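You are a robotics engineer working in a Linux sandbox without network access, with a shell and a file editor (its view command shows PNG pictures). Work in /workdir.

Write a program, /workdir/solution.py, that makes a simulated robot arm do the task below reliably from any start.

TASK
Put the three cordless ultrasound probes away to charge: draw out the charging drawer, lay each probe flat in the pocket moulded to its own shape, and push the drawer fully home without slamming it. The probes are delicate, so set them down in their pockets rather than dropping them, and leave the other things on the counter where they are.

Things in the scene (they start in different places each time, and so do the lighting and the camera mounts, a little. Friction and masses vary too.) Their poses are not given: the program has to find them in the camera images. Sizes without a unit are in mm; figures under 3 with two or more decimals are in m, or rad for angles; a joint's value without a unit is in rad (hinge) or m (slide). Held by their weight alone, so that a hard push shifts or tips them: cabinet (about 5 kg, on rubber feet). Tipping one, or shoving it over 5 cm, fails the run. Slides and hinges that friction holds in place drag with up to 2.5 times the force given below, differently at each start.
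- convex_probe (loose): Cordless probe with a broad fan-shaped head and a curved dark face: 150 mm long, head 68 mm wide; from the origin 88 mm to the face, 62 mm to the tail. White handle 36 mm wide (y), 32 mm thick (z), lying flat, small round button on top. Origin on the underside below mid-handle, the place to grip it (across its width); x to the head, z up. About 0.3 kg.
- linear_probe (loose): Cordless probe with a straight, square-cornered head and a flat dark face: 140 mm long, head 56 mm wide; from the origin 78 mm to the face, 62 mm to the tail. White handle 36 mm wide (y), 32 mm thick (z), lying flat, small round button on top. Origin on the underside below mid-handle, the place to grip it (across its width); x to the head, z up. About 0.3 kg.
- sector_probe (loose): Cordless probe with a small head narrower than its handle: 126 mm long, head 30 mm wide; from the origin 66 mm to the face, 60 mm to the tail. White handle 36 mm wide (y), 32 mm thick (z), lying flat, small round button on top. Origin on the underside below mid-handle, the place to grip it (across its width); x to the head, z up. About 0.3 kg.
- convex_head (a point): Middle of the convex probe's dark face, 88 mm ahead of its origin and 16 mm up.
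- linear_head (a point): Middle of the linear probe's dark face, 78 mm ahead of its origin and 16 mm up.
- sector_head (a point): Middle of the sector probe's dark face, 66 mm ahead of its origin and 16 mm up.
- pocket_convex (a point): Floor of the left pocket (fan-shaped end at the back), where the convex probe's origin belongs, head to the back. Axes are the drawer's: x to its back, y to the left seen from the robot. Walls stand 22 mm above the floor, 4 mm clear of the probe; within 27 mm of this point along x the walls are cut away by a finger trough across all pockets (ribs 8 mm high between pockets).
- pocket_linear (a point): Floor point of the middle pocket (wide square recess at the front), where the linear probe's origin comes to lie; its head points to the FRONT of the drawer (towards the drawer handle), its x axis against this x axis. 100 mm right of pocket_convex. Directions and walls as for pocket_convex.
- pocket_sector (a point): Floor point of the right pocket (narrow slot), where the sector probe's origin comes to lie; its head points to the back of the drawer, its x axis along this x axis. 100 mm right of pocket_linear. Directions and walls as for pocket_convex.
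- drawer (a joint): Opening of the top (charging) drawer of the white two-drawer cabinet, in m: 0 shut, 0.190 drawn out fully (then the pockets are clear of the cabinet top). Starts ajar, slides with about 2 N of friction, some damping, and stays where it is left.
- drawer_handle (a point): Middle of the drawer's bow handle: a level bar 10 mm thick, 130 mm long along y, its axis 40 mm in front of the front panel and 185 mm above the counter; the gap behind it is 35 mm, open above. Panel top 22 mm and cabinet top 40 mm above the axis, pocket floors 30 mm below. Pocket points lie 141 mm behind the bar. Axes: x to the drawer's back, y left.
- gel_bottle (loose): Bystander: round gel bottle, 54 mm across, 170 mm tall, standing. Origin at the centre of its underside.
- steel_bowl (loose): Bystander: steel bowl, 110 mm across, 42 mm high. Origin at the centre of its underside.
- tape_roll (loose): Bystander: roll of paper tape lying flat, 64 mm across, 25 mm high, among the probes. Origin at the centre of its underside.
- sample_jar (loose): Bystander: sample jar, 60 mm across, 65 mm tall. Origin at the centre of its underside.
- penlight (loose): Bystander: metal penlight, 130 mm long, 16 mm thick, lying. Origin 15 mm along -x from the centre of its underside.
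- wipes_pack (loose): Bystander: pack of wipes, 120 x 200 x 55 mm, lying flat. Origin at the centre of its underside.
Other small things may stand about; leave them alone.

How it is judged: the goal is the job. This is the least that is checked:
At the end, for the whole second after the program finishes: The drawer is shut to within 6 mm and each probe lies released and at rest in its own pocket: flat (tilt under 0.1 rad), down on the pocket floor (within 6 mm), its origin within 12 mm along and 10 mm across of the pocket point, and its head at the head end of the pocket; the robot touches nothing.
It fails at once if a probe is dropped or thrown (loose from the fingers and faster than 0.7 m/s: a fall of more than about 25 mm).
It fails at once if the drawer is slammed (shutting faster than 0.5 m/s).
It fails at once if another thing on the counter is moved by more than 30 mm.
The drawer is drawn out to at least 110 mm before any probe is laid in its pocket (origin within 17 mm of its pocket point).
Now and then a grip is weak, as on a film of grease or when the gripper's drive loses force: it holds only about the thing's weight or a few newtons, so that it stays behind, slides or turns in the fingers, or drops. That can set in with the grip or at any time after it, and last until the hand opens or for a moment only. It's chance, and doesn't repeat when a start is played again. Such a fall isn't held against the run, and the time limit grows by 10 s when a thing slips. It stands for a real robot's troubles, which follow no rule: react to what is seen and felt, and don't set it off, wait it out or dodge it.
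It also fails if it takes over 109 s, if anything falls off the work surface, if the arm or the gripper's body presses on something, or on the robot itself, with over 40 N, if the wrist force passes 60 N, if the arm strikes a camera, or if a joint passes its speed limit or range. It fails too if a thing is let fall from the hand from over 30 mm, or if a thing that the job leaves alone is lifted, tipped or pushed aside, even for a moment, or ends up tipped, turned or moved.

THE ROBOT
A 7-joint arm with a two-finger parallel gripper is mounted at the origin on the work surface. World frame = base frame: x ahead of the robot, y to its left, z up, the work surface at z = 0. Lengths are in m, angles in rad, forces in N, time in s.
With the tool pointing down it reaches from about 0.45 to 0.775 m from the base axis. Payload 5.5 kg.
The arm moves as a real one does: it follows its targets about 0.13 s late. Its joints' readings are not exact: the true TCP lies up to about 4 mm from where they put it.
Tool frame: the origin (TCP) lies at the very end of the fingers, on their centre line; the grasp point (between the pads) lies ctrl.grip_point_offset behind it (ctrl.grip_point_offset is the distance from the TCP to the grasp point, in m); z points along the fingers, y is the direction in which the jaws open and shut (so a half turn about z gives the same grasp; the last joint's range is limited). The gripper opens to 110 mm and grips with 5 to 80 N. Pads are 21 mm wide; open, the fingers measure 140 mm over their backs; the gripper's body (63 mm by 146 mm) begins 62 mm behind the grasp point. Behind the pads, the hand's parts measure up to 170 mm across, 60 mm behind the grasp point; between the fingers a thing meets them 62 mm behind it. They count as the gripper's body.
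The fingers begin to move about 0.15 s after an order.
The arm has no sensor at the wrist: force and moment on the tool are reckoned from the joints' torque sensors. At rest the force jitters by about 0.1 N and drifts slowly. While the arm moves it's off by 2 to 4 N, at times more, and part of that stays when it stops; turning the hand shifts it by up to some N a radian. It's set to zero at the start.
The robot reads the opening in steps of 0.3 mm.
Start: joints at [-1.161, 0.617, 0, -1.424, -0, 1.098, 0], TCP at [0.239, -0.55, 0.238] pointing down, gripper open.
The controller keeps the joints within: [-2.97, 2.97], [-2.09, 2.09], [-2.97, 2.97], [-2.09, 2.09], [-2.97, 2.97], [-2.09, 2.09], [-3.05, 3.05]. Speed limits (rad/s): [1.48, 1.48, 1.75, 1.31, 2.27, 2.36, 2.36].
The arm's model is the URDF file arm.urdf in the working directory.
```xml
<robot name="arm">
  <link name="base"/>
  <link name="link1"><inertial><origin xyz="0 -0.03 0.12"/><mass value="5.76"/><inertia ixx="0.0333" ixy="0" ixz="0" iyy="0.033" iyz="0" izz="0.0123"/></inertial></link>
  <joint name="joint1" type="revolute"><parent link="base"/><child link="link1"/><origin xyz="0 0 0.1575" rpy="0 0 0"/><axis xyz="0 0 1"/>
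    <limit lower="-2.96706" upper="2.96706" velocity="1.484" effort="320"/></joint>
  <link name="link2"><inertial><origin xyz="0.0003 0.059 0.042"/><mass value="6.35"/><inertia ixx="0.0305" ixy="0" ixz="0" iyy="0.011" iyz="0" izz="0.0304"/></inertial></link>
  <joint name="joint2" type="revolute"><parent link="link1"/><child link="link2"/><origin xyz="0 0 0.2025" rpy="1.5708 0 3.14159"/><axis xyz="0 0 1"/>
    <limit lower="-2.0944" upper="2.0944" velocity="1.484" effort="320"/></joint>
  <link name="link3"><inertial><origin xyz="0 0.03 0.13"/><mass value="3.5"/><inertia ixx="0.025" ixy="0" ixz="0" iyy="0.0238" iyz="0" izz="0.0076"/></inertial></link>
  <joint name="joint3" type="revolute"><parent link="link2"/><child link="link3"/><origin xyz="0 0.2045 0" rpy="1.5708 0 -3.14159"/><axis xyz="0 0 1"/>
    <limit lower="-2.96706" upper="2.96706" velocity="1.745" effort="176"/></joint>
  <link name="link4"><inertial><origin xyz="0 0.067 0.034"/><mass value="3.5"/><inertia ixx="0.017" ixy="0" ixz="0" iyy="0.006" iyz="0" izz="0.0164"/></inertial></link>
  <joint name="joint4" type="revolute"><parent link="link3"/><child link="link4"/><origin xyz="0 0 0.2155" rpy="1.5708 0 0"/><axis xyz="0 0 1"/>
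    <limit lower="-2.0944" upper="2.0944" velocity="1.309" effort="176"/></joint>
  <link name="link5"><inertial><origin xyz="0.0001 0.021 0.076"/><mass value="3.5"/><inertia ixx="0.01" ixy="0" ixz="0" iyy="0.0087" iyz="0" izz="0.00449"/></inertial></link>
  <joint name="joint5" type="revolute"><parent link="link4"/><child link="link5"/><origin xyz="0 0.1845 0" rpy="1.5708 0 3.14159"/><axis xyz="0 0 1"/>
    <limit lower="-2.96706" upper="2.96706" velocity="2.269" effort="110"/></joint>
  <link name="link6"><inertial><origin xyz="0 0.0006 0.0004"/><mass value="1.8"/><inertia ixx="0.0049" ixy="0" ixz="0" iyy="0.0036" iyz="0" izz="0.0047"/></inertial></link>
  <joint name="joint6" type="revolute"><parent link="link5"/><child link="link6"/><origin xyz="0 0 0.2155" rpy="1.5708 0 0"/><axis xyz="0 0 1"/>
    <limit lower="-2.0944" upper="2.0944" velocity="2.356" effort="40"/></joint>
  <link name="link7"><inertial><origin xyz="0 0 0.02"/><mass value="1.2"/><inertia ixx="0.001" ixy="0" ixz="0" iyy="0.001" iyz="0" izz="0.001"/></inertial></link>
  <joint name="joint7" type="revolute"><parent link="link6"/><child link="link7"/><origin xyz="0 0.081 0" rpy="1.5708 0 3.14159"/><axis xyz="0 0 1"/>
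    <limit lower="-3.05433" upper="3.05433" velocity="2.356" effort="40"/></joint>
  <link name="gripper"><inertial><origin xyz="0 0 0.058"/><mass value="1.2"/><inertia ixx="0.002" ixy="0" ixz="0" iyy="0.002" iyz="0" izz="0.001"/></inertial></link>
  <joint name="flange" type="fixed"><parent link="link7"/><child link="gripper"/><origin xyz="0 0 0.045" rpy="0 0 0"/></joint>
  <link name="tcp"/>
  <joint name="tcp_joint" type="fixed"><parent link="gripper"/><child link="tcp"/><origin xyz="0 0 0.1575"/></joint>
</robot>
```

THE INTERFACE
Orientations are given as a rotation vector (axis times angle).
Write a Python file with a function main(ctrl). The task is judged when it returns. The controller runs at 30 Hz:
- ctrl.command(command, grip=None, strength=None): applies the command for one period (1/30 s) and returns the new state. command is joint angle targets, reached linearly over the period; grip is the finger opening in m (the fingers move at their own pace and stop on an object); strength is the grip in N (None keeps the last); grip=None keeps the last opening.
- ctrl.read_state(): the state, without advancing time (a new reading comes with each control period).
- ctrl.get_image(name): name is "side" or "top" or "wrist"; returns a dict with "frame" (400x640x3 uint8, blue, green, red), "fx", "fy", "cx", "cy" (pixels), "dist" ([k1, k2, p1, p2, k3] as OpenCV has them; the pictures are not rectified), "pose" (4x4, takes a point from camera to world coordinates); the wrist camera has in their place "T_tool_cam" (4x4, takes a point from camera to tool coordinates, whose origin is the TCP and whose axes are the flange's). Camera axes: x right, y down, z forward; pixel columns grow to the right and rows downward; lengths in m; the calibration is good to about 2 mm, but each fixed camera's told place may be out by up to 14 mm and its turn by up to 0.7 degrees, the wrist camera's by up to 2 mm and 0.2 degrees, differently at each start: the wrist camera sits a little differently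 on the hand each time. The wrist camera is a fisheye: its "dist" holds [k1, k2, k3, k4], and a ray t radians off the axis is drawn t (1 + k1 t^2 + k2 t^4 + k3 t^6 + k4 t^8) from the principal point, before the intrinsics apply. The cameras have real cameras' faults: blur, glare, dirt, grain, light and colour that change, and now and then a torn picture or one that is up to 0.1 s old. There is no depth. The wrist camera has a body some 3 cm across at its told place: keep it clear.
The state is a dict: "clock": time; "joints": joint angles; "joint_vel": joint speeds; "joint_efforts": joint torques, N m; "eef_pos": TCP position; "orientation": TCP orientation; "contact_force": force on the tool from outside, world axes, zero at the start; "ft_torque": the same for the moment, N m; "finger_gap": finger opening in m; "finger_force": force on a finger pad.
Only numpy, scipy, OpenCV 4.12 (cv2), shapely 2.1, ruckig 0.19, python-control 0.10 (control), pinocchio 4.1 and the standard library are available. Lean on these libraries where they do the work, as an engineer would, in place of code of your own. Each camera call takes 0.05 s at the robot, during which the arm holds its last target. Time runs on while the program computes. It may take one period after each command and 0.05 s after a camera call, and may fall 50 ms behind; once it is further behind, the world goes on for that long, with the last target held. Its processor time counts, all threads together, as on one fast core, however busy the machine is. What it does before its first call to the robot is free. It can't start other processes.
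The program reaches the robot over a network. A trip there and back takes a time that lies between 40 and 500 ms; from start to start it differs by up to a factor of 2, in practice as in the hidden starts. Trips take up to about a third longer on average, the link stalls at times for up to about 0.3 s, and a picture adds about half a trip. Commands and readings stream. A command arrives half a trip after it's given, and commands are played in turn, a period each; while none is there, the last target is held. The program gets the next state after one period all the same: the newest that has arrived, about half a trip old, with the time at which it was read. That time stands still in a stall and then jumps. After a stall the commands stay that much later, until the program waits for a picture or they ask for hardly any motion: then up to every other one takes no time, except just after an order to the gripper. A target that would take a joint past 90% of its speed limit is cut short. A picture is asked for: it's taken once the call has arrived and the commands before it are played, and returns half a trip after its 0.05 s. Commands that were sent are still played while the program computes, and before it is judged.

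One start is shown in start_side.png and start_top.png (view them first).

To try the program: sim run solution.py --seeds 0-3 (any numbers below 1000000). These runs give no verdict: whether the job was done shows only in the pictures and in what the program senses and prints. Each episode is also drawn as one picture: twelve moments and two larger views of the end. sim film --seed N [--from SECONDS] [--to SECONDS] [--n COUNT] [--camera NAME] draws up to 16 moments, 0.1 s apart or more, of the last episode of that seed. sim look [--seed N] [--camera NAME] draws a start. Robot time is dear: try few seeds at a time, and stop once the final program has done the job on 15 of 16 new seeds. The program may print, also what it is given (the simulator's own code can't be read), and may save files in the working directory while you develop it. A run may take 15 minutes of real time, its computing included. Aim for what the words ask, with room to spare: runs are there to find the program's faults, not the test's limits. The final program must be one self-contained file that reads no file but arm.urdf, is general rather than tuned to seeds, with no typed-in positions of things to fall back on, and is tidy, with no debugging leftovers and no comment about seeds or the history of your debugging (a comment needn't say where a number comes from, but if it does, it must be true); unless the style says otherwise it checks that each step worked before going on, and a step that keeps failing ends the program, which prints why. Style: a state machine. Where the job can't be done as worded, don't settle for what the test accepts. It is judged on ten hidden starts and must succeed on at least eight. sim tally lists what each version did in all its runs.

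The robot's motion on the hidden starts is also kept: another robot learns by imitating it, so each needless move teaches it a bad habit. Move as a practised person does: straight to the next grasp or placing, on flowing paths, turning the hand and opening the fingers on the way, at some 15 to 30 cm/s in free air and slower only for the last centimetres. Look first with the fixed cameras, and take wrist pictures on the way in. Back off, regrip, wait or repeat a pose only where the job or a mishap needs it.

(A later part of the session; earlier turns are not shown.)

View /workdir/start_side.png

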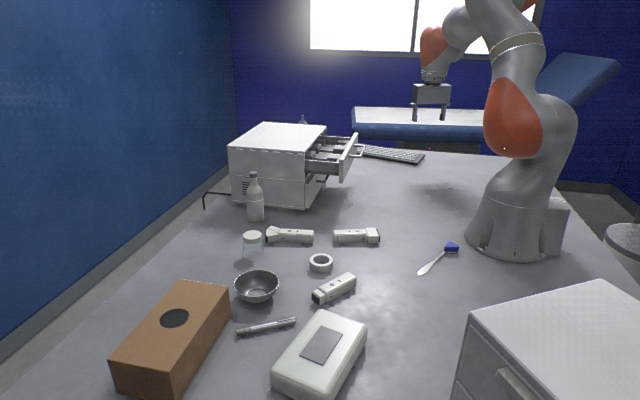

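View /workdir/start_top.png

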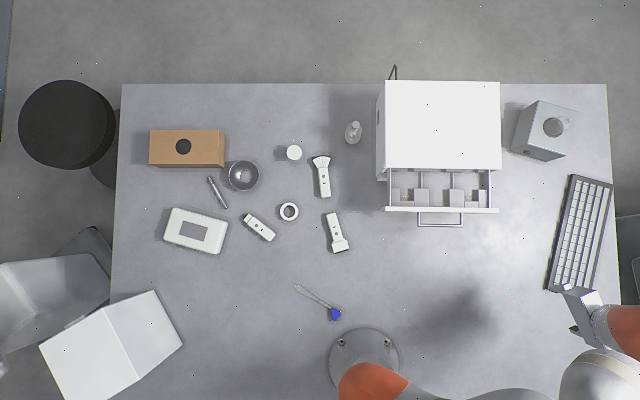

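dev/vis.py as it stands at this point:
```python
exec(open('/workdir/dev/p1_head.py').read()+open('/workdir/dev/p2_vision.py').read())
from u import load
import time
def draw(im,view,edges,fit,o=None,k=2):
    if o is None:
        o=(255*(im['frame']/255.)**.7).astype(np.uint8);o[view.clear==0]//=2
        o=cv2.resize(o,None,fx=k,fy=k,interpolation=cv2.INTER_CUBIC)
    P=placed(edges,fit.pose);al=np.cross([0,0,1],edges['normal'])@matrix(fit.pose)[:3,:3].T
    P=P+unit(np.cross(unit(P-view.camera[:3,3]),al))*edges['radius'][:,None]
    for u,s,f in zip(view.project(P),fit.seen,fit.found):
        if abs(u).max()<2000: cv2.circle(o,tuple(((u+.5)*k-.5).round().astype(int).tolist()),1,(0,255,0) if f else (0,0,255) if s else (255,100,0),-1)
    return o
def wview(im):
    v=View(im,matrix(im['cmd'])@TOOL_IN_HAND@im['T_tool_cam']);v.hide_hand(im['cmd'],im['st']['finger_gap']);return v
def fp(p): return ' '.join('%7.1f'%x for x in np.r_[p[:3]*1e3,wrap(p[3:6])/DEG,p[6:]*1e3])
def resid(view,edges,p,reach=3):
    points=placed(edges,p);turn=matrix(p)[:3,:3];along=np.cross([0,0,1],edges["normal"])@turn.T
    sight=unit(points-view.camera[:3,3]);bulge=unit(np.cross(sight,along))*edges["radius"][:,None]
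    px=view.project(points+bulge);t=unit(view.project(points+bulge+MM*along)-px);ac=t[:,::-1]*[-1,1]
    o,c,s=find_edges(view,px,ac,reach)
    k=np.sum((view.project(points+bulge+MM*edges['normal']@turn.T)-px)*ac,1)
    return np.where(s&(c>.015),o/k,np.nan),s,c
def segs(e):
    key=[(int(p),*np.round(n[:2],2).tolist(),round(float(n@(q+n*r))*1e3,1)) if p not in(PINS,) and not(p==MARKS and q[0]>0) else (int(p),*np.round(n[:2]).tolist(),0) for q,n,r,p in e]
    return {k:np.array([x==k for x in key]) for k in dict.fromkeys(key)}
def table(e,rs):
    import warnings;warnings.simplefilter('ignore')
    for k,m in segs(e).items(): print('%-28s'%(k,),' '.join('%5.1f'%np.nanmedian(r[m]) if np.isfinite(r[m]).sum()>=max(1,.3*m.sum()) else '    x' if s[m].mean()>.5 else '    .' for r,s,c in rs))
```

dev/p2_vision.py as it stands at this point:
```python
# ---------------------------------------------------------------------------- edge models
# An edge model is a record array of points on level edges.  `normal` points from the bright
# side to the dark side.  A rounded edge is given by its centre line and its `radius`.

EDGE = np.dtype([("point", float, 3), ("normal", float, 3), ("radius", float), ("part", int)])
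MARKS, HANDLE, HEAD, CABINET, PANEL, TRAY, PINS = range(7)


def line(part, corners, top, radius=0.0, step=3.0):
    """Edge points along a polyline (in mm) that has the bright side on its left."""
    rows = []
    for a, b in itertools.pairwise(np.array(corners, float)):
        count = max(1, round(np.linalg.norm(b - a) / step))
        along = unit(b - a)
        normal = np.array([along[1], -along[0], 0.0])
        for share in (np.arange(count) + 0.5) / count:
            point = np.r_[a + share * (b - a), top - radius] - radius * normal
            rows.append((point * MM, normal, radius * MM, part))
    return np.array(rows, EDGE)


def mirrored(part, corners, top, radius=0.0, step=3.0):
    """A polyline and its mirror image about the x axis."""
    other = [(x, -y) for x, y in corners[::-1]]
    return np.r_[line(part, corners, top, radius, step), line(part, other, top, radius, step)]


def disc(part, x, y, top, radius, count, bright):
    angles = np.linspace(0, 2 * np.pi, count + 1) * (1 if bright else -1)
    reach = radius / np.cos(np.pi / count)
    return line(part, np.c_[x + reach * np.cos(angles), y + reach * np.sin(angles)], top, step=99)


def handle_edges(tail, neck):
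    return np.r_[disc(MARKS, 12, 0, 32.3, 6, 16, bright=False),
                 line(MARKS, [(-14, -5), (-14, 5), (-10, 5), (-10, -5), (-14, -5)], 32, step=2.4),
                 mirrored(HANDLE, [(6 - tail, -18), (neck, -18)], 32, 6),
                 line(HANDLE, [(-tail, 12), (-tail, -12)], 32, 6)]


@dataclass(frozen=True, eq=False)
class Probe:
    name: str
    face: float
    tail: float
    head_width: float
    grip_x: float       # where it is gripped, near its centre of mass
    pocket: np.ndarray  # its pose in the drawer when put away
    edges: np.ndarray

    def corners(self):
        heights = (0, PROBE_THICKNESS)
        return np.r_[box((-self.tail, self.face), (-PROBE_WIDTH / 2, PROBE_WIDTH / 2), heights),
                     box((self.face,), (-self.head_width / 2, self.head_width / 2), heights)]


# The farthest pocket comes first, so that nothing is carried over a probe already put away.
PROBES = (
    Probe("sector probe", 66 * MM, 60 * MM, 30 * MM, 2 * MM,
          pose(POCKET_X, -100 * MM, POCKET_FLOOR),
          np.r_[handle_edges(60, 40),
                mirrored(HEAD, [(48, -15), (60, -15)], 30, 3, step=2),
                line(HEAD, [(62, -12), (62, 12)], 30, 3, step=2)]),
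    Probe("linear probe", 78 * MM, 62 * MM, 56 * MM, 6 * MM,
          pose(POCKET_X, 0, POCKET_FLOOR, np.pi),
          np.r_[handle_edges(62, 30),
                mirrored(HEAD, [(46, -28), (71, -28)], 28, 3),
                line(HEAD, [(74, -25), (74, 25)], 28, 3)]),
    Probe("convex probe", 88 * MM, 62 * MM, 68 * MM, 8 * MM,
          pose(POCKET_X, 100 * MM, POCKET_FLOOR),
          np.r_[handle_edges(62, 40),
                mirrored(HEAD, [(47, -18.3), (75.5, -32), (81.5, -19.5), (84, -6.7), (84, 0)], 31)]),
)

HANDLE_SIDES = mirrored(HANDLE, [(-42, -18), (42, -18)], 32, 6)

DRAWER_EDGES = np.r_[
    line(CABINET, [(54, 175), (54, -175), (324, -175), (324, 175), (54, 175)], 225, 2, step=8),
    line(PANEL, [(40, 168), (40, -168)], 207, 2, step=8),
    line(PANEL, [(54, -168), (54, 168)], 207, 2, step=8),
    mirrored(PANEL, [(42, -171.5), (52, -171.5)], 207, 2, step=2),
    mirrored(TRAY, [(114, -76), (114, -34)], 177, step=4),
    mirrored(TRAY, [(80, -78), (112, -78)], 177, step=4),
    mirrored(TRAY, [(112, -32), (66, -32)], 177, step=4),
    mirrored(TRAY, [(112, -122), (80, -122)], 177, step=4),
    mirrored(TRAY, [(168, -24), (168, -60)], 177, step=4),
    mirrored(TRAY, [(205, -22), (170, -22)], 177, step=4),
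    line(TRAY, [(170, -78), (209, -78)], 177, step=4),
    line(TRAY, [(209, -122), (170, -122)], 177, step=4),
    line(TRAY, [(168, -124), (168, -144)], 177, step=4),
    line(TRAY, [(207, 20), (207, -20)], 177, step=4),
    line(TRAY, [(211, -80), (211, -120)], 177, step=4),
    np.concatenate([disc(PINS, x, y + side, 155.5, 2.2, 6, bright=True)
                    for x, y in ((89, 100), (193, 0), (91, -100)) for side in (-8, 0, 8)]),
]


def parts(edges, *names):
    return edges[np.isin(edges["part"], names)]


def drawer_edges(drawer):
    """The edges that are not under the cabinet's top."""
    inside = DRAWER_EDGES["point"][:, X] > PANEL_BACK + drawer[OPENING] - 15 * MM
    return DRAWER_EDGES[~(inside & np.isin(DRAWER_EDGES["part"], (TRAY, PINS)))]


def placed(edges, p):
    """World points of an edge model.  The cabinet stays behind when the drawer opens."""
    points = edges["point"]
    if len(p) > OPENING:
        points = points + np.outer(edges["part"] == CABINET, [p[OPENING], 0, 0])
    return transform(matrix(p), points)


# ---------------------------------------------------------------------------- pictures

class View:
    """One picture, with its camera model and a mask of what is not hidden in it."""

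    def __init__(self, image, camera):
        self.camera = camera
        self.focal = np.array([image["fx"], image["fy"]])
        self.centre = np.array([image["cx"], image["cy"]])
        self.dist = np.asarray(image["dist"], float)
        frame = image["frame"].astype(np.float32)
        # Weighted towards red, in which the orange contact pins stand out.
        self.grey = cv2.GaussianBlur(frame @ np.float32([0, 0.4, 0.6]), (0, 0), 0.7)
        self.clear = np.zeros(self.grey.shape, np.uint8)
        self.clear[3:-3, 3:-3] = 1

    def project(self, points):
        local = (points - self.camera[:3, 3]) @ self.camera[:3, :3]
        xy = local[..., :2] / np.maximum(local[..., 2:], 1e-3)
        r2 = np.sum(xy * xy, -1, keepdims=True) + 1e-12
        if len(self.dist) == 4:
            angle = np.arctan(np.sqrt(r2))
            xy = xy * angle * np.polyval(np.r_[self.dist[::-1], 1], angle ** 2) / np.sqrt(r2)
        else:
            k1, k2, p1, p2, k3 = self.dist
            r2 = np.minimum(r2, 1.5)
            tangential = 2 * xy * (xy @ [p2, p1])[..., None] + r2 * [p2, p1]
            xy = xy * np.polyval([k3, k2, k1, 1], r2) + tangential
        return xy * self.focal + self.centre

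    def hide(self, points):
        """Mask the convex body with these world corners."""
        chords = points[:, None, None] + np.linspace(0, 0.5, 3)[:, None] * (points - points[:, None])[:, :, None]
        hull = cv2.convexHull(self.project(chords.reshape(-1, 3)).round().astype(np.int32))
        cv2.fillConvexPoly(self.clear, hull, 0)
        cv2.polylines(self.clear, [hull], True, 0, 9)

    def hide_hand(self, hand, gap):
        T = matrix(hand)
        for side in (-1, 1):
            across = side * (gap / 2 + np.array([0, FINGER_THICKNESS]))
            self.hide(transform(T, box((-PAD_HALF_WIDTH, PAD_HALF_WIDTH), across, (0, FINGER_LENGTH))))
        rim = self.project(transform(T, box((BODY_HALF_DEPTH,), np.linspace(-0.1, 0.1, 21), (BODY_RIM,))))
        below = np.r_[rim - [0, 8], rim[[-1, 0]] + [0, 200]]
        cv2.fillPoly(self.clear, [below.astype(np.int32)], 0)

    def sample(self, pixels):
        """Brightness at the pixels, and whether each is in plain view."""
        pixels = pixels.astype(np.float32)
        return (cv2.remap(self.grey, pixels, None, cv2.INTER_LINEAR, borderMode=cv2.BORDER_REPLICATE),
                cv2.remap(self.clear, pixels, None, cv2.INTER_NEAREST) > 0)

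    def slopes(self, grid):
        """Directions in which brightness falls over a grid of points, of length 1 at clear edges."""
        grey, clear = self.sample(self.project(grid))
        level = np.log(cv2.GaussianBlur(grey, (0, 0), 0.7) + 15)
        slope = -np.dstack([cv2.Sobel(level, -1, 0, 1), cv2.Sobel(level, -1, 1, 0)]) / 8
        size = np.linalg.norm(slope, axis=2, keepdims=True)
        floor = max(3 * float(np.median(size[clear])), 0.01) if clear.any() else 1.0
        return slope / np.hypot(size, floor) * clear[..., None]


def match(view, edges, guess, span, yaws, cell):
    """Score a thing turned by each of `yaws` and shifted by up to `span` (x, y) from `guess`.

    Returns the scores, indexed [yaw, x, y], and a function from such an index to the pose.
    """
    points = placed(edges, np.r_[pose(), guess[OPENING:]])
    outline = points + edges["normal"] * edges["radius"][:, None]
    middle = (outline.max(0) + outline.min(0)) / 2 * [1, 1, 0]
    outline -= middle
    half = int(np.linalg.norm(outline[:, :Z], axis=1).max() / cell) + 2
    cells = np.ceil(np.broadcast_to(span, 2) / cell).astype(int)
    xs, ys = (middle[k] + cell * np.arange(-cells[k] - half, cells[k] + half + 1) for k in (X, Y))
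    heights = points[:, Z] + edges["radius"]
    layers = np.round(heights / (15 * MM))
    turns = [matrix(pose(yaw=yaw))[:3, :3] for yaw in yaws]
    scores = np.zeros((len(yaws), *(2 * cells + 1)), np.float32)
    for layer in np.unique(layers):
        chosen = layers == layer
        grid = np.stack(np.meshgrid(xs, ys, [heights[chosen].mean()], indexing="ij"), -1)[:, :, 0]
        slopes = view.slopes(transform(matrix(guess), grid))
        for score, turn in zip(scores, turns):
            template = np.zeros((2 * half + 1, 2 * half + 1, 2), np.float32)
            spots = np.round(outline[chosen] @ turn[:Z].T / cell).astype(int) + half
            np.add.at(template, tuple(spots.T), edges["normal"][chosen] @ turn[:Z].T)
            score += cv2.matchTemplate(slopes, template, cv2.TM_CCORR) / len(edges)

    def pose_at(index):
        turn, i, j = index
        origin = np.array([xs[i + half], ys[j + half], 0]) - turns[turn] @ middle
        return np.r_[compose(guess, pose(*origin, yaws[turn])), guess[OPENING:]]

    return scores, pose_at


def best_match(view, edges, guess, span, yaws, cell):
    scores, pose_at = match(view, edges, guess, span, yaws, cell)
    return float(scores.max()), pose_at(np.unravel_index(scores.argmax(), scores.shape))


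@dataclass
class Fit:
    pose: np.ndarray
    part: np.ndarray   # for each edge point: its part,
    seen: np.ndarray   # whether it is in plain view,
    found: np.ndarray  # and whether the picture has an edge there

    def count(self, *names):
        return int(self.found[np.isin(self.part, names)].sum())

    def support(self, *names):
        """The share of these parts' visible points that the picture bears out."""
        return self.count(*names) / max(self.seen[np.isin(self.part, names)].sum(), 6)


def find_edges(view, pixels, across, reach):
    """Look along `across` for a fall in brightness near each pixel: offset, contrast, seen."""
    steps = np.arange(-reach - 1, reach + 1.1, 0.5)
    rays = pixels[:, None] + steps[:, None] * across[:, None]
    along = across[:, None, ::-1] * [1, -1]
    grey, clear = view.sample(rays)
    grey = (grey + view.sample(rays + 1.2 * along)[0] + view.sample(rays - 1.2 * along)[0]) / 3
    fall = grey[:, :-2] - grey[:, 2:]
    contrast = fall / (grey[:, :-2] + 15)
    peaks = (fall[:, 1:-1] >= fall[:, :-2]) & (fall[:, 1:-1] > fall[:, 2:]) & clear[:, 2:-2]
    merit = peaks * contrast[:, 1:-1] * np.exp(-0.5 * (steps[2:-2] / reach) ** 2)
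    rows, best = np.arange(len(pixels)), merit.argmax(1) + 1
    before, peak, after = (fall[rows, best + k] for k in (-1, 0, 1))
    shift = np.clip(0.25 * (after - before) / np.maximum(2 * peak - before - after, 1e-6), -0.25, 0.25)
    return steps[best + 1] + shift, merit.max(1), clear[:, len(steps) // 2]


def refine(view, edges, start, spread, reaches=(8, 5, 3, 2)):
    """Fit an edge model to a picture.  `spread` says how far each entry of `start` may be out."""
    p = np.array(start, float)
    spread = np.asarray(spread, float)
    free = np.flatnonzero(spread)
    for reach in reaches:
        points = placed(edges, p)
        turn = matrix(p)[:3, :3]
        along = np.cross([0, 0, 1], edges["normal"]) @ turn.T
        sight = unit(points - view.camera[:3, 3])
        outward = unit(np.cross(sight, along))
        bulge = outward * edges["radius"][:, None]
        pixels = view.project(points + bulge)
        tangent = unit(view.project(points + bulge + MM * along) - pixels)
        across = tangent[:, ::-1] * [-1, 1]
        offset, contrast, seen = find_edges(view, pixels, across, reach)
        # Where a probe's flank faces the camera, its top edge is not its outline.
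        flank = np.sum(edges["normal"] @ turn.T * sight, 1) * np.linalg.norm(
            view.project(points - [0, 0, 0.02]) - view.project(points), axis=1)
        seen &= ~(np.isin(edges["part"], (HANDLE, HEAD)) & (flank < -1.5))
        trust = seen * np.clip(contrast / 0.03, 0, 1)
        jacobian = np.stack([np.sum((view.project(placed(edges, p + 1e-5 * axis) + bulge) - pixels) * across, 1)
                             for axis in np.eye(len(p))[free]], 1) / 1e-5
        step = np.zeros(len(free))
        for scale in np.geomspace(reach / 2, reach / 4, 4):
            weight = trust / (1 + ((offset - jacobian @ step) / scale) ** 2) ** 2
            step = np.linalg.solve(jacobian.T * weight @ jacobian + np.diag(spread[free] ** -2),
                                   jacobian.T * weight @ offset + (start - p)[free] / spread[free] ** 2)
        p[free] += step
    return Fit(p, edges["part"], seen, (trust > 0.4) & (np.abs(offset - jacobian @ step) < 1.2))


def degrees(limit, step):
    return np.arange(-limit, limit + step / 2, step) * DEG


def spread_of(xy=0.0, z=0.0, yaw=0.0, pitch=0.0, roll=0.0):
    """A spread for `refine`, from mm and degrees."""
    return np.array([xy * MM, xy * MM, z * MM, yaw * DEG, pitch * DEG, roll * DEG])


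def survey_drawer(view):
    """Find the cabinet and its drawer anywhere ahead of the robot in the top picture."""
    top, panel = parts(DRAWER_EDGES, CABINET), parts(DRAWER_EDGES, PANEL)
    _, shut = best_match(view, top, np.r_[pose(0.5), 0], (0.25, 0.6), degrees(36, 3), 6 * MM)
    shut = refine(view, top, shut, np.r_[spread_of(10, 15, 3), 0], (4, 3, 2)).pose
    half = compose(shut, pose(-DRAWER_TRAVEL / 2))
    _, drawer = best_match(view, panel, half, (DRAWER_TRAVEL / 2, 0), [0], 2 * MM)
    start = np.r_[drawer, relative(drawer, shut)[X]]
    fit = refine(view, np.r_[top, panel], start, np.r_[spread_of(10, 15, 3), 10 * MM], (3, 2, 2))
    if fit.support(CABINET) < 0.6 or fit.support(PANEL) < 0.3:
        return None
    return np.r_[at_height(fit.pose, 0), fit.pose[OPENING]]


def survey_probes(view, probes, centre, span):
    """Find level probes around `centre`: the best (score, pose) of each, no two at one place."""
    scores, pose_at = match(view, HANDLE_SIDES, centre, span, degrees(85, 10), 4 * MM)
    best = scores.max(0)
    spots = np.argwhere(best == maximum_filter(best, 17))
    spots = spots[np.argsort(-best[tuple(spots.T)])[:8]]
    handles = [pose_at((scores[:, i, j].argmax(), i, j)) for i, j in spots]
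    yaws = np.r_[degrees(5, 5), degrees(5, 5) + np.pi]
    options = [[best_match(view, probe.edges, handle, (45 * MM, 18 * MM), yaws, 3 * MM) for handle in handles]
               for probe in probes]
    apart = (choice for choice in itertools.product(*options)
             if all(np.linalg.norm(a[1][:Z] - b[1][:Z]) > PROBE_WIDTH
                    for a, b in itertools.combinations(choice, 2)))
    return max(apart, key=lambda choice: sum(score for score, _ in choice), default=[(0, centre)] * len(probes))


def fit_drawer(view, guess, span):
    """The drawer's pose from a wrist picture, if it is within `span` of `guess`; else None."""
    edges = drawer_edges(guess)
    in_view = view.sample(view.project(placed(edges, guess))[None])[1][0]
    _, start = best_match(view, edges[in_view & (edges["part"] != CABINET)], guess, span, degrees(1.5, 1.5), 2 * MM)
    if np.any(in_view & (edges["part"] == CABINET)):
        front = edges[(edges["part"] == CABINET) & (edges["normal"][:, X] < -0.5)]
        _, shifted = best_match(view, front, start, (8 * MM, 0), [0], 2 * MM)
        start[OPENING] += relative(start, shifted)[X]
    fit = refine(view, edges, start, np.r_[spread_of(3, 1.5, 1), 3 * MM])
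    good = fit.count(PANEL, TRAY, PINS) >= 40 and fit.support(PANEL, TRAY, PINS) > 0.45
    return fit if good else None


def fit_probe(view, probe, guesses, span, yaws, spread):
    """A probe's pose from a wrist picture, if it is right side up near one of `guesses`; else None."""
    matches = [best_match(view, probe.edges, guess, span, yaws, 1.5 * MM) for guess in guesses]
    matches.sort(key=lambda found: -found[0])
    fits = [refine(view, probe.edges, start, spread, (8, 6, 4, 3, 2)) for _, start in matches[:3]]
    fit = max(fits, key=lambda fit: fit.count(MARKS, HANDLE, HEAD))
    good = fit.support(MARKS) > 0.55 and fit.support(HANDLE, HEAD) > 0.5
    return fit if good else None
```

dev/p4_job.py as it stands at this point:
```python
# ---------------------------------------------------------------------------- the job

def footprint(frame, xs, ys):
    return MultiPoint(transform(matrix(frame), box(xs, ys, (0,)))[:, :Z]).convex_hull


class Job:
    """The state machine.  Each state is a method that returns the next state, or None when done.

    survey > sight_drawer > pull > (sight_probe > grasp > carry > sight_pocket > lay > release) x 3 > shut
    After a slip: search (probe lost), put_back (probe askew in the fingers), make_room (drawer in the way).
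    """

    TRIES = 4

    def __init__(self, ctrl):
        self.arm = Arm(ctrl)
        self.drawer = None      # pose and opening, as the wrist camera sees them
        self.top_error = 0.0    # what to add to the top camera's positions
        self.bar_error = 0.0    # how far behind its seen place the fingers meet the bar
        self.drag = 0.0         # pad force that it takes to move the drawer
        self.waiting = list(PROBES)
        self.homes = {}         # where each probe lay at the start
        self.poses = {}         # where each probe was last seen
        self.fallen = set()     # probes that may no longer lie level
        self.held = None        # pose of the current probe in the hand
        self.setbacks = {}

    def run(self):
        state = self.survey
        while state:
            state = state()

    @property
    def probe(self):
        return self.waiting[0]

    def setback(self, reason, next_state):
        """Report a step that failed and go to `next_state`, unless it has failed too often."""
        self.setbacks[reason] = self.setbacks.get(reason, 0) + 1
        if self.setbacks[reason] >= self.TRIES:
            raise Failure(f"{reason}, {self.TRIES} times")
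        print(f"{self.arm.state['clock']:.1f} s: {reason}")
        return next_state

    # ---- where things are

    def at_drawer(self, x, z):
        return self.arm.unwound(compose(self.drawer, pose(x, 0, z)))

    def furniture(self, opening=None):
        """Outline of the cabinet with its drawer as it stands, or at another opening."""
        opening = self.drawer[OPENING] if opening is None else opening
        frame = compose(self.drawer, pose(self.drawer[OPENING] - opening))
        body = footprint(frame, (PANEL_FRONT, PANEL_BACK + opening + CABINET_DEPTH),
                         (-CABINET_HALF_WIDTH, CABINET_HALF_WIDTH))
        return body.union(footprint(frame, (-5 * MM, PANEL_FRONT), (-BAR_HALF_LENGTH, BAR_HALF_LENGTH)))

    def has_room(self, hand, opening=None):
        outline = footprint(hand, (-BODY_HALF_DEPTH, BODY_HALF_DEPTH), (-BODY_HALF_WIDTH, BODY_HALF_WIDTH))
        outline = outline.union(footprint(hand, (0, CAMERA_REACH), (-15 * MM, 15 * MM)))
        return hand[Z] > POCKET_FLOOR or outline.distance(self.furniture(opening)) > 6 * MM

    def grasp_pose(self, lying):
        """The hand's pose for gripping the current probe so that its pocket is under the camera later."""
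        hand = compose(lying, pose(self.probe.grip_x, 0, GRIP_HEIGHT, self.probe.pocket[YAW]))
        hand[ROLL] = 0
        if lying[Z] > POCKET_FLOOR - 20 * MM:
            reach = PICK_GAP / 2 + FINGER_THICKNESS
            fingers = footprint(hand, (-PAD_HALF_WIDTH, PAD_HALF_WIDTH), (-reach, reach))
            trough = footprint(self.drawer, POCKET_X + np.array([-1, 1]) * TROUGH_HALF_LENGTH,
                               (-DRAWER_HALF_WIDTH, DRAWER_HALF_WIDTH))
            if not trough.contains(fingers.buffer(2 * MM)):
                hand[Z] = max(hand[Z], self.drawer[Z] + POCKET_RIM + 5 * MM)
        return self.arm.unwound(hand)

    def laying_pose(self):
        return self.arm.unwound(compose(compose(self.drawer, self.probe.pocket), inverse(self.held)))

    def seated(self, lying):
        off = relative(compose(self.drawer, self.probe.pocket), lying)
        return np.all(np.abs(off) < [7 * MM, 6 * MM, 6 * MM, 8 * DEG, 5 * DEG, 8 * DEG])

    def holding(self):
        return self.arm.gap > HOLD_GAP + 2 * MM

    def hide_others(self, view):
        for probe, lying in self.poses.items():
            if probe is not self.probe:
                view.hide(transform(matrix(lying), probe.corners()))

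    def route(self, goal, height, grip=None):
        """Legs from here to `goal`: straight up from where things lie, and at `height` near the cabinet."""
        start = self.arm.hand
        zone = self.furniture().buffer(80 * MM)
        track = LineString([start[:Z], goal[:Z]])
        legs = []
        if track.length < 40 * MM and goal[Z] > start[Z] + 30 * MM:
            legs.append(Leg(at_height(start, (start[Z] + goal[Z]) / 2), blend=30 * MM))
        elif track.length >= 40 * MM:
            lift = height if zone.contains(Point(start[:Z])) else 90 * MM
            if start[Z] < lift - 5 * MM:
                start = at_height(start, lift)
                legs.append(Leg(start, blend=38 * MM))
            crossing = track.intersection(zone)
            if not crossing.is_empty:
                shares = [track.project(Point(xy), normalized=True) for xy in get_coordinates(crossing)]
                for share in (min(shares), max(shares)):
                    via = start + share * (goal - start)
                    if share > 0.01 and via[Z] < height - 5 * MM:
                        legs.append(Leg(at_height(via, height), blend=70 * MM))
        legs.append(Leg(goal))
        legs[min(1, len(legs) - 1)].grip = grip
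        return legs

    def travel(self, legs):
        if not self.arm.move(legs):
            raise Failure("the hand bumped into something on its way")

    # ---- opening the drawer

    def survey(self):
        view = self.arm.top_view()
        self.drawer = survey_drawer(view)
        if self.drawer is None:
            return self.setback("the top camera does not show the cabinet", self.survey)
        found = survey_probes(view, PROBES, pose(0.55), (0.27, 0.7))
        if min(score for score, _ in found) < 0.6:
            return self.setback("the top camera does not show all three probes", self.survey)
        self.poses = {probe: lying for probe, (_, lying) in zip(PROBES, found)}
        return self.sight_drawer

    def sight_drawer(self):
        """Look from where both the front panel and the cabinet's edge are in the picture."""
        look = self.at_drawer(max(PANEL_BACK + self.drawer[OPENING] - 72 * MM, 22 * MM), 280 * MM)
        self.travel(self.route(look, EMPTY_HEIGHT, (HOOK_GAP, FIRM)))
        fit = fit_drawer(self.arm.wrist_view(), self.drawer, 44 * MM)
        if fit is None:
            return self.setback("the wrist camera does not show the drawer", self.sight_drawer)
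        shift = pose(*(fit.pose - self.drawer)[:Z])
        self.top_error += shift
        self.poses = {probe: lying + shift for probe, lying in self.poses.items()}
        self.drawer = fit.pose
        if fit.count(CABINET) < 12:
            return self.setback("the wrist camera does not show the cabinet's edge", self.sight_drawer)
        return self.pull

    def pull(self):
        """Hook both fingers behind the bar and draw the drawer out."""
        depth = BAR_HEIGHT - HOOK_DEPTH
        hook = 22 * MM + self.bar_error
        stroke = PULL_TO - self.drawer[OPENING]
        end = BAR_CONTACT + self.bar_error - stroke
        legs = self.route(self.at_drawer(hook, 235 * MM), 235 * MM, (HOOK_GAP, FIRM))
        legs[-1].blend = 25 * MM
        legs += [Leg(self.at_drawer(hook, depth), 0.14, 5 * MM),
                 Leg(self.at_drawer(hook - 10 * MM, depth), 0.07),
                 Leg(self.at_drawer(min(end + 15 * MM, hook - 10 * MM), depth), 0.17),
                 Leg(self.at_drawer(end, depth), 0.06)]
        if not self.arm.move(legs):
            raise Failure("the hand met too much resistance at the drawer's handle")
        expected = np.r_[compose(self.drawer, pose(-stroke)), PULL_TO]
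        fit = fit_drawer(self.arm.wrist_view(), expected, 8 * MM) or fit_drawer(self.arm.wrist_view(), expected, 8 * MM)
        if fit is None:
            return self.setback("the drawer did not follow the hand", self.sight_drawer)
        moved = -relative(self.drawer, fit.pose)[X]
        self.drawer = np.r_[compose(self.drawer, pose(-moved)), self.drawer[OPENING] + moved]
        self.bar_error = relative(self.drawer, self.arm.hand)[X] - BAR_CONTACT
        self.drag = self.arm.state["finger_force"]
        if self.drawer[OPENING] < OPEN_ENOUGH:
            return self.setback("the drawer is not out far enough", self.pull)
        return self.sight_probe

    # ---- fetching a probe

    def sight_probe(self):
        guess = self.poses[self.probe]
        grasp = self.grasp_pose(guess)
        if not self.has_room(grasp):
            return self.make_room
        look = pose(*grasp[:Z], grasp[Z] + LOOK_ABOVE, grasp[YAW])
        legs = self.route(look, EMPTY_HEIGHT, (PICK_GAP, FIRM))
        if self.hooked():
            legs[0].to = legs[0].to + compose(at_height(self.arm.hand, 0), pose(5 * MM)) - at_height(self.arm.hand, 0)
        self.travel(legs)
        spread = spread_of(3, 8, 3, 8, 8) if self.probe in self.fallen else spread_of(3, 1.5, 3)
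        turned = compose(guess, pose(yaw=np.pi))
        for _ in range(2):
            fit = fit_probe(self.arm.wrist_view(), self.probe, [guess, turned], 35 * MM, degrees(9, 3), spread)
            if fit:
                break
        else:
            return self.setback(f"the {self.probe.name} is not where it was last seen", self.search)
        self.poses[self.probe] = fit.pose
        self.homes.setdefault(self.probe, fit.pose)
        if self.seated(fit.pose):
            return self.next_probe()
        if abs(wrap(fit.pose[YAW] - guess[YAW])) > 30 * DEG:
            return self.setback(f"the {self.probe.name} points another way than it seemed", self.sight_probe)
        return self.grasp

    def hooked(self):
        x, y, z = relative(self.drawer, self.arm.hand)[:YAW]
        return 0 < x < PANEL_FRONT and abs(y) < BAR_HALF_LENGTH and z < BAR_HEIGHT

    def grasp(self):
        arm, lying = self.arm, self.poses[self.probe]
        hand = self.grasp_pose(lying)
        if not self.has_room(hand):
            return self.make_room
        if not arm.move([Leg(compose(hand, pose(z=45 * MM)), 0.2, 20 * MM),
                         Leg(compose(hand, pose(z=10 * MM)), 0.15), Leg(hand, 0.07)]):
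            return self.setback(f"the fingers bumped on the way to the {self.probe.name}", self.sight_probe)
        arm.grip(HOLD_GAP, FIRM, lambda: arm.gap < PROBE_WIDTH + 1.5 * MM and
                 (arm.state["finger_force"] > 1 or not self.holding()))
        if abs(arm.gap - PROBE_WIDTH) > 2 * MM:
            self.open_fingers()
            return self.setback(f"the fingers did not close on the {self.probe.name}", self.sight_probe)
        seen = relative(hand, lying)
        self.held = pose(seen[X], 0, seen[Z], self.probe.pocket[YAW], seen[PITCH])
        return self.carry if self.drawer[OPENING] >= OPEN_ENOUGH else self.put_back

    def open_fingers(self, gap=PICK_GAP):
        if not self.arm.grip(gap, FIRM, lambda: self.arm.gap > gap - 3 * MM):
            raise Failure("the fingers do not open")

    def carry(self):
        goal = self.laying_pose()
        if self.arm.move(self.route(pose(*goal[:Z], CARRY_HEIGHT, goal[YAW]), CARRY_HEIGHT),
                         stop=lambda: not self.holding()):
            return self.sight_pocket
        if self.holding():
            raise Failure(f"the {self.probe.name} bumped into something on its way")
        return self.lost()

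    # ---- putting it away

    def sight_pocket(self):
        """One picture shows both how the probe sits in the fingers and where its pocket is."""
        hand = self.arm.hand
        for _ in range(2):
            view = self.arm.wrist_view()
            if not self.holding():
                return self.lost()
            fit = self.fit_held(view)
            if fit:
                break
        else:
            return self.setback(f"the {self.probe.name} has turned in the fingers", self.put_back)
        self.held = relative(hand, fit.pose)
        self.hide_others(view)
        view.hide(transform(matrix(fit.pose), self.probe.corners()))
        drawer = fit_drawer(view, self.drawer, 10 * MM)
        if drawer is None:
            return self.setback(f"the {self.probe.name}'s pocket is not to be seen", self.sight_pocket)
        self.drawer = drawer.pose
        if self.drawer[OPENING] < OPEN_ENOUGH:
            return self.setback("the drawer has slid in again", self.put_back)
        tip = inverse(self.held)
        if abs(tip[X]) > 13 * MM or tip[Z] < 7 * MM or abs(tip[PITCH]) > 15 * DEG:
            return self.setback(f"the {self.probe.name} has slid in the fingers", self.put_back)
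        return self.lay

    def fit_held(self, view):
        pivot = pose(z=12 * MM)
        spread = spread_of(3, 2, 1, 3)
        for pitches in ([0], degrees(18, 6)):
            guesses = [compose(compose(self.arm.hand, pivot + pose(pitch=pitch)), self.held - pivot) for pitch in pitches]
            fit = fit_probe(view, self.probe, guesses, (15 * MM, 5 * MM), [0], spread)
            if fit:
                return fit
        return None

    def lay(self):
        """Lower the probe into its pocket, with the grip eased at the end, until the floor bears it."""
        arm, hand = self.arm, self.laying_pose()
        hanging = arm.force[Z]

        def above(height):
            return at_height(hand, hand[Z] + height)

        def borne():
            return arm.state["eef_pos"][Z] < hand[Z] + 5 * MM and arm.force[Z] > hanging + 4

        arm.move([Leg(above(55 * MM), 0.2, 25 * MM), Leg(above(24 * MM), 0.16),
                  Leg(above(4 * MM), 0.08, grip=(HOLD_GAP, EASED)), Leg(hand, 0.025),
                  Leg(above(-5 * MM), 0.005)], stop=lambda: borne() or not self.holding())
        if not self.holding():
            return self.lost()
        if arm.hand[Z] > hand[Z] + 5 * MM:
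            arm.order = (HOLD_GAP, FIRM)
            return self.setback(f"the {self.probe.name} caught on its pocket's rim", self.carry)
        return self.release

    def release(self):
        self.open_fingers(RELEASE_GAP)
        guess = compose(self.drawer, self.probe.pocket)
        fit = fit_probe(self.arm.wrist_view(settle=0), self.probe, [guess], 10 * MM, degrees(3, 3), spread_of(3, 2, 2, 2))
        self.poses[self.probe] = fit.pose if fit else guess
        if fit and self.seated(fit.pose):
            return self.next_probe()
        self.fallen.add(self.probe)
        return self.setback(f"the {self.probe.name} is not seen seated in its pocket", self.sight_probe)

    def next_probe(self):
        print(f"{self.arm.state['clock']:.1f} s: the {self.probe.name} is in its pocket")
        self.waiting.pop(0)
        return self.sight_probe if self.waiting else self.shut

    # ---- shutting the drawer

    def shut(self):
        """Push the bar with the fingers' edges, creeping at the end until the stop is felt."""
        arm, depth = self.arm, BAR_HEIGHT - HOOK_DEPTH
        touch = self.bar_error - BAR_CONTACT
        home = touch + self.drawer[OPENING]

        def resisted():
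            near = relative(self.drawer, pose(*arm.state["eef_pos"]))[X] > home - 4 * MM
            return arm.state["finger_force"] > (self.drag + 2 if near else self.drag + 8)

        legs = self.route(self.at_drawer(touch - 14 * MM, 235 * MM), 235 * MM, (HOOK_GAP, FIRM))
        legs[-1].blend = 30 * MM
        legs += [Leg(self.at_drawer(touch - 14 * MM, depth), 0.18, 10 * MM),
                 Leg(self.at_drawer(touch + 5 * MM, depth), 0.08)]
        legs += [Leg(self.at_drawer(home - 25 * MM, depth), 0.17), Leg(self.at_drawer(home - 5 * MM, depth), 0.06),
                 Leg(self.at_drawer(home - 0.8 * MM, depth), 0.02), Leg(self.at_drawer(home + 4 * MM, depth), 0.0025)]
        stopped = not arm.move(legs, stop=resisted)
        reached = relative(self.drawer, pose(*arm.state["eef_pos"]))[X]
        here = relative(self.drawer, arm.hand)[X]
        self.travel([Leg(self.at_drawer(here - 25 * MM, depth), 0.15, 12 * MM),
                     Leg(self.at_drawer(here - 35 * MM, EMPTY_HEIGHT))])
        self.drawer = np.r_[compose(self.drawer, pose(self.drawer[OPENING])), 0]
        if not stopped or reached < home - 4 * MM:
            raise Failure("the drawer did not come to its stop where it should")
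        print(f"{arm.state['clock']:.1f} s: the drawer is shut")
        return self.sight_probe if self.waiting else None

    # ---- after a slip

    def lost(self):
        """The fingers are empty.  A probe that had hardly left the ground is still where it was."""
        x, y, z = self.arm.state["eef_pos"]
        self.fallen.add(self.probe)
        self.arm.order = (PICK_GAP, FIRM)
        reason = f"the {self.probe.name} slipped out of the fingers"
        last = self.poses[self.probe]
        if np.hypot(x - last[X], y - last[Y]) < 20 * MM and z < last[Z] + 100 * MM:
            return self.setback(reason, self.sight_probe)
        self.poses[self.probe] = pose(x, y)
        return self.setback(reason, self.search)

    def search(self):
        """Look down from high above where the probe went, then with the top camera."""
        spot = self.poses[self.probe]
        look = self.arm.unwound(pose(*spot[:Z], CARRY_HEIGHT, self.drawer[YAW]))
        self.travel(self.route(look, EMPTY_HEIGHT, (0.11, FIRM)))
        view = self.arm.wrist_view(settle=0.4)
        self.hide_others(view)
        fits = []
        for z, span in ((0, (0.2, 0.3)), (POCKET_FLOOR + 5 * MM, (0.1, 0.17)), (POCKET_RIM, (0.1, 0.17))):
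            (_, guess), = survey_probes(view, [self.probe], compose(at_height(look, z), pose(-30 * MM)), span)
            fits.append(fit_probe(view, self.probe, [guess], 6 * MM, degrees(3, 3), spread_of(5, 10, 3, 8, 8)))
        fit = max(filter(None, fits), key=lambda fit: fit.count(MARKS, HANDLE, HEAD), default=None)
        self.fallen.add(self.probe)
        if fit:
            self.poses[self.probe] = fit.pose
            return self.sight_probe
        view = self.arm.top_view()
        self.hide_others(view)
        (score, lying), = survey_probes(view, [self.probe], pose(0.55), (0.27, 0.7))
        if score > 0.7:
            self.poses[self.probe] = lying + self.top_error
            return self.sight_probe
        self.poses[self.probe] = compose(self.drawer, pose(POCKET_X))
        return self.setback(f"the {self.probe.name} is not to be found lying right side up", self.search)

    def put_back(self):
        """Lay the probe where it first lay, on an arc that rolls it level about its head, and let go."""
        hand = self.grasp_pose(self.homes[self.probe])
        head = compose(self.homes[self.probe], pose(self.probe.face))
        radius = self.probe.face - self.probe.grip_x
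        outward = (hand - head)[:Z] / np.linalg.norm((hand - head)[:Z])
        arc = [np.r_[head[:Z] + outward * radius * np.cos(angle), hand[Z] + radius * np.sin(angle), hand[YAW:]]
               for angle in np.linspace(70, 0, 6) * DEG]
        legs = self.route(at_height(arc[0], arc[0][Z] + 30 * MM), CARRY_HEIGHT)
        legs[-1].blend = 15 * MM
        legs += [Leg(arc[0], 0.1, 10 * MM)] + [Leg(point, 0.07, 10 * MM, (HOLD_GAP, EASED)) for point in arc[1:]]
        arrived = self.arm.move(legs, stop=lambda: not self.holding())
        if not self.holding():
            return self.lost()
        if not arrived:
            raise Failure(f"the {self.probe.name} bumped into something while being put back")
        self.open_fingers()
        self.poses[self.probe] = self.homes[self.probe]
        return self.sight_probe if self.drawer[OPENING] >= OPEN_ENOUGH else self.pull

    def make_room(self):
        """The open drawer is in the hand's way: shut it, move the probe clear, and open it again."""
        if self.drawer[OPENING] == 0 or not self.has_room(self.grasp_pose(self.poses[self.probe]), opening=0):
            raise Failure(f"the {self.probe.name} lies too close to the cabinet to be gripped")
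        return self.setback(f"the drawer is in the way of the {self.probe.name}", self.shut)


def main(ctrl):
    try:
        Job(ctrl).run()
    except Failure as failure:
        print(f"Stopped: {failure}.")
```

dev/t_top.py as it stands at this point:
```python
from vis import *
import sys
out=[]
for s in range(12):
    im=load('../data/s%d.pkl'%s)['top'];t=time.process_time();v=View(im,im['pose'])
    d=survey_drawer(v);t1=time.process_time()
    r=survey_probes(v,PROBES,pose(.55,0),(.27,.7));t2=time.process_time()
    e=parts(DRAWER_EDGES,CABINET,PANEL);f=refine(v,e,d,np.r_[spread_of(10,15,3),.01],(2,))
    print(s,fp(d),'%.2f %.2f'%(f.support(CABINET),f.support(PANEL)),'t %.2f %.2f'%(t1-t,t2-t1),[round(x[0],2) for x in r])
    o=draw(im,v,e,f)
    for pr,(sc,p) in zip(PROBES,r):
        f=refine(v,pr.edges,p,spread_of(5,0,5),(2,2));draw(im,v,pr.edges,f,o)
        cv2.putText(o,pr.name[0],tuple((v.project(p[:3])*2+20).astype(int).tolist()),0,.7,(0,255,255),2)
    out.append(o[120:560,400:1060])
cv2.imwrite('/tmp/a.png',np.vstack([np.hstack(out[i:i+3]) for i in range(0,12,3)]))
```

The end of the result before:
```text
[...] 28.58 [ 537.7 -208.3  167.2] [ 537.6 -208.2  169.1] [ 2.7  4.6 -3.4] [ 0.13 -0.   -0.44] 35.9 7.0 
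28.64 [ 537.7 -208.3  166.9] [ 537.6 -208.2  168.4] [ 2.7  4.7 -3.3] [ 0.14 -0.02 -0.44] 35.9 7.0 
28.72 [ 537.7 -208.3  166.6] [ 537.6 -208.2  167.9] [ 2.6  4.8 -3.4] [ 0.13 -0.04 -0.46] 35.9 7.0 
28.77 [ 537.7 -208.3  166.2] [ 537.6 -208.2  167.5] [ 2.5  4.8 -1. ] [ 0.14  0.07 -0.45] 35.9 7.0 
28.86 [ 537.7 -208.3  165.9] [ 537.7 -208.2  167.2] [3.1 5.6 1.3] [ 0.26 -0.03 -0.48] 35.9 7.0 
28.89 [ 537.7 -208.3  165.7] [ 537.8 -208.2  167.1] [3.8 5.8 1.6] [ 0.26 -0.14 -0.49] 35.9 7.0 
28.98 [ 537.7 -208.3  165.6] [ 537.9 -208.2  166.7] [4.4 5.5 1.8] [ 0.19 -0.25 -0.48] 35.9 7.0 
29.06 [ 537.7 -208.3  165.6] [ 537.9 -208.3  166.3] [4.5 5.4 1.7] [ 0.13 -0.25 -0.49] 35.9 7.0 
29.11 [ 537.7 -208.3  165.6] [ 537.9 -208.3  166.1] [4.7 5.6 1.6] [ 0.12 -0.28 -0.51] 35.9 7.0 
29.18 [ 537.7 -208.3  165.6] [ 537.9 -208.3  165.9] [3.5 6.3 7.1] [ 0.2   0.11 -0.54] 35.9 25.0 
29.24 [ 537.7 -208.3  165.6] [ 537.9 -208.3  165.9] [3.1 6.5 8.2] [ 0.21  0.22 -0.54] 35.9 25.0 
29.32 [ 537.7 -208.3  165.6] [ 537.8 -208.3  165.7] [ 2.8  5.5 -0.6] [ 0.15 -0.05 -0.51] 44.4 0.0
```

```bash
cd /workdir/dev; cat > ed.py <<'E'
class F:
    def __init__(s,n): s.n='/workdir/dev/'+n;s.t=open(s.n).read()
    def rep(s,a,b):
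        assert s.t.count(a)==1,(s.t.count(a),a)
        s.t=s.t.replace(a,b);s.save()
    def between(s,a,b,new):
        i=s.t.index(a);j=s.t.index(b,i) if b else len(s.t);s.t=s.t[:i]+new+s.t[j:];s.save()
    def save(s): open(s.n,'w').write(s.t)
H,V,A,J=map(F,['p1_head.py','p2_vision.py','p3_arm.py','p4_job.py'])
E
python3 - <<'E'
from ed import *
V.between("    def corners(self):","# The farthest",'''    def solids(self, p):
        """World corners of two convex bodies, handle and head, that enclose the probe at pose `p`."""
        heights = (0, PROBE_THICKNESS)
        handle = box((-self.tail, 45 * MM), (-PROBE_WIDTH / 2, PROBE_WIDTH / 2), heights)
        head = np.r_[box((40 * MM,), (-self.neck_width / 2, self.neck_width / 2), heights),
                     box((self.face - 10 * MM, self.face), (-self.head_width / 2, self.head_width / 2), heights)]
        return [transform(matrix(p), solid) for solid in (handle, head)]


''')
V.rep("    head_width: float\n","    neck_width: float\n    head_width: float\n")
V.rep("60 * MM, 30 * MM,","60 * MM, 30 * MM, 30 * MM,")
V.rep("62 * MM, 56 * MM,","62 * MM, 56 * MM, 56 * MM,")
V.rep("62 * MM, 68 * MM,","62 * MM, 32 * MM, 68 * MM,")
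V.rep("    def hide_hand(",'''    def hide_probe(self, probe, p):
        for solid in probe.solids(p):
            self.hide(solid)

    def hide_hand(''')
V.rep("    line(TRAY, [(170, -78)","    mirrored(TRAY, [(230, -150), (70, -150)], 190, step=6),\n    line(TRAY, [(170, -78)")
V.between('        flank = np.sum','        trust =','''        flank = np.sum((view.project(points + bulge - 0.02 * turn[:, Z]) - pixels) * across, 1)
        seen &= ~(np.isin(edges["part"], (HANDLE, HEAD)) & (flank > 1))
''')
V.between("def fit_drawer","def fit_probe",'''def fit_drawer(view, guess, span):
    """The drawer's pose from a wrist picture, if it is within `span` of `guess`; else None."""
    edges = drawer_edges(guess)
    in_view = view.sample(view.project(placed(edges, guess))[None])[1][0]
    cabinet = edges["part"] == CABINET
    start = guess.copy()
    if span:
        _, start = best_match(view, edges[~cabinet], guess, span, degrees(1.5, 1.5), 2 * MM)
        if np.any(in_view & cabinet):
            front = edges[cabinet & (edges["normal"][:, X] < -0.5)]
            _, shifted = best_match(view, front, start, (span / 2, 0), [0], 2 * MM)
            start[OPENING] += relative(start, shifted)[X]
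    spread = np.r_[spread_of(2, 1.5, 1), 2 * MM] if span else np.r_[spread_of(0.4, 0.3, 0.1), 0.3 * MM]
    fit = refine(view, edges, start, spread, (8, 5, 3, 2) if span else (4, 3, 2))
    good = fit.count(PANEL, TRAY, PINS) >= 25 and fit.support(PANEL, TRAY, PINS) > 0.5
    return fit if good else None


''')
J.rep("view.hide(transform(matrix(lying), probe.corners()))","view.hide_probe(probe, lying)")
J.rep("""        view.hide(transform(matrix(fit.pose), self.probe.corners()))
        drawer = fit_drawer(view, self.drawer, 10 * MM)""","""        view.hide_probe(self.probe, fit.pose)
        drawer = fit_drawer(view, self.drawer, 0) or fit_drawer(view, self.drawer, 20 * MM)""")
J.rep("self.arm.grip(gap, FIRM,","self.arm.grip(gap, EASED,")
J.between("    def fit_held","    def lay(",'''    def fit_held(self, view):
        """Fit the held probe.  Unless it has plainly slipped, its height and pitch are those of the grasp."""
        hand, pivot = self.arm.hand, pose(z=12 * MM)
        for pitches in ([0], degrees(18, 6)):
            guesses = [compose(compose(hand, pivot + pose(pitch=pitch)), self.held - pivot) for pitch in pitches]
            fit = fit_probe(view, self.probe, guesses, (15 * MM, 5 * MM), [0], spread_of(3, 2, 1, 3))
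            if fit:
                break
        else:
            return None
        seen = relative(hand, fit.pose)
        if abs(seen[Z] - self.held[Z]) > 2.5 * MM or abs(seen[PITCH] - self.held[PITCH]) > 3 * DEG:
            return fit
        seen[[Z, PITCH]] = self.held[[Z, PITCH]]
        return refine(view, self.probe.edges, compose(hand, seen), spread_of(3, 0, 1))

''')
E
python3 - <<'E'
from vis import *
for s in range(12):
    im=load('../data/s%d.pkl'%s)['top'];view=View(im,im['pose'])
    top=parts(DRAWER_EDGES,CABINET)
    sc,shut=best_match(view, top, np.r_[pose(0.5), 0], (0.25, 0.6), degrees(36, 3), 6 * MM)
    f=refine(view, top, shut, np.r_[spread_of(10, 15, 3), 0], (4, 3, 2));print(s,round(sc,2),fp(shut),'|',fp(f.pose),f.support(CABINET))
    if s==4: cv2.imwrite('/tmp/a.png',draw(im,view,top,f,k=3)[150:700,1050:1650])
E
```

View /tmp/a.png

```text
0 0.97   600.1  -230.7     0.0   -12.0     0.0     0.0     0.0 |   597.4  -228.9     2.8   -11.8     0.0     0.0     0.0 0.9935897435897436
1 0.96   578.0  -186.0     0.0     0.0     0.0     0.0     0.0 |   579.3  -188.0   -10.1    -0.7     0.0     0.0     0.0 0.9935897435897436
2 0.94   600.1  -212.7     0.0   -12.0     0.0     0.0     0.0 |   596.9  -215.6    10.3   -10.4     0.0     0.0     0.0 0.9871794871794872
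3 0.94   585.0  -244.2     0.0    -6.0     0.0     0.0     0.0 |   581.7  -246.2    10.7    -4.7     0.0     0.0     0.0 1.0
4 0.97   582.1  -206.7     0.0   -12.0     0.0     0.0     0.0 |   587.1  -217.7   -14.4   -11.1     0.0     0.0     0.0 1.0
5 0.97   592.3  -204.4     0.0    -9.0     0.0     0.0     0.0 |   590.8  -205.8    -6.4    -8.7     0.0     0.0     0.0 0.9871794871794872
6 0.95   591.0  -238.2     0.0    -6.0     0.0     0.0     0.0 |   587.3  -235.0     7.3    -6.6     0.0     0.0     0.0 1.0
7 0.98   592.3  -198.4     0.0    -9.0     0.0     0.0     0.0 |   592.9  -203.7     0.8    -8.5     0.0     0.0     0.0 1.0
8 0.97   592.3  -240.4     0.0    -9.0     0.0     0.0     0.0 |   593.1  -239.8     3.9    -8.6     0.0     0.0     0.0 1.0
9 0.94   608.3  -230.1     0.0    -3.0     0.0     0.0     0.0 |   606.5  -230.4     5.0    -2.8     0.0     0.0     0.0 0.9935897435897436
10 0.97   585.0  -214.2     0.0    -6.0     0.0     0.0     0.0 |   584.9  -220.5    -8.0    -4.6     0.0     0.0     0.0 0.9935897435897436
11 0.94   570.1  -218.7     0.0   -12.0     0.0     0.0     0.0 |   567.9  -219.8     1.0   -10.9     0.0     0.0     0.0 0.9871794871794872
```

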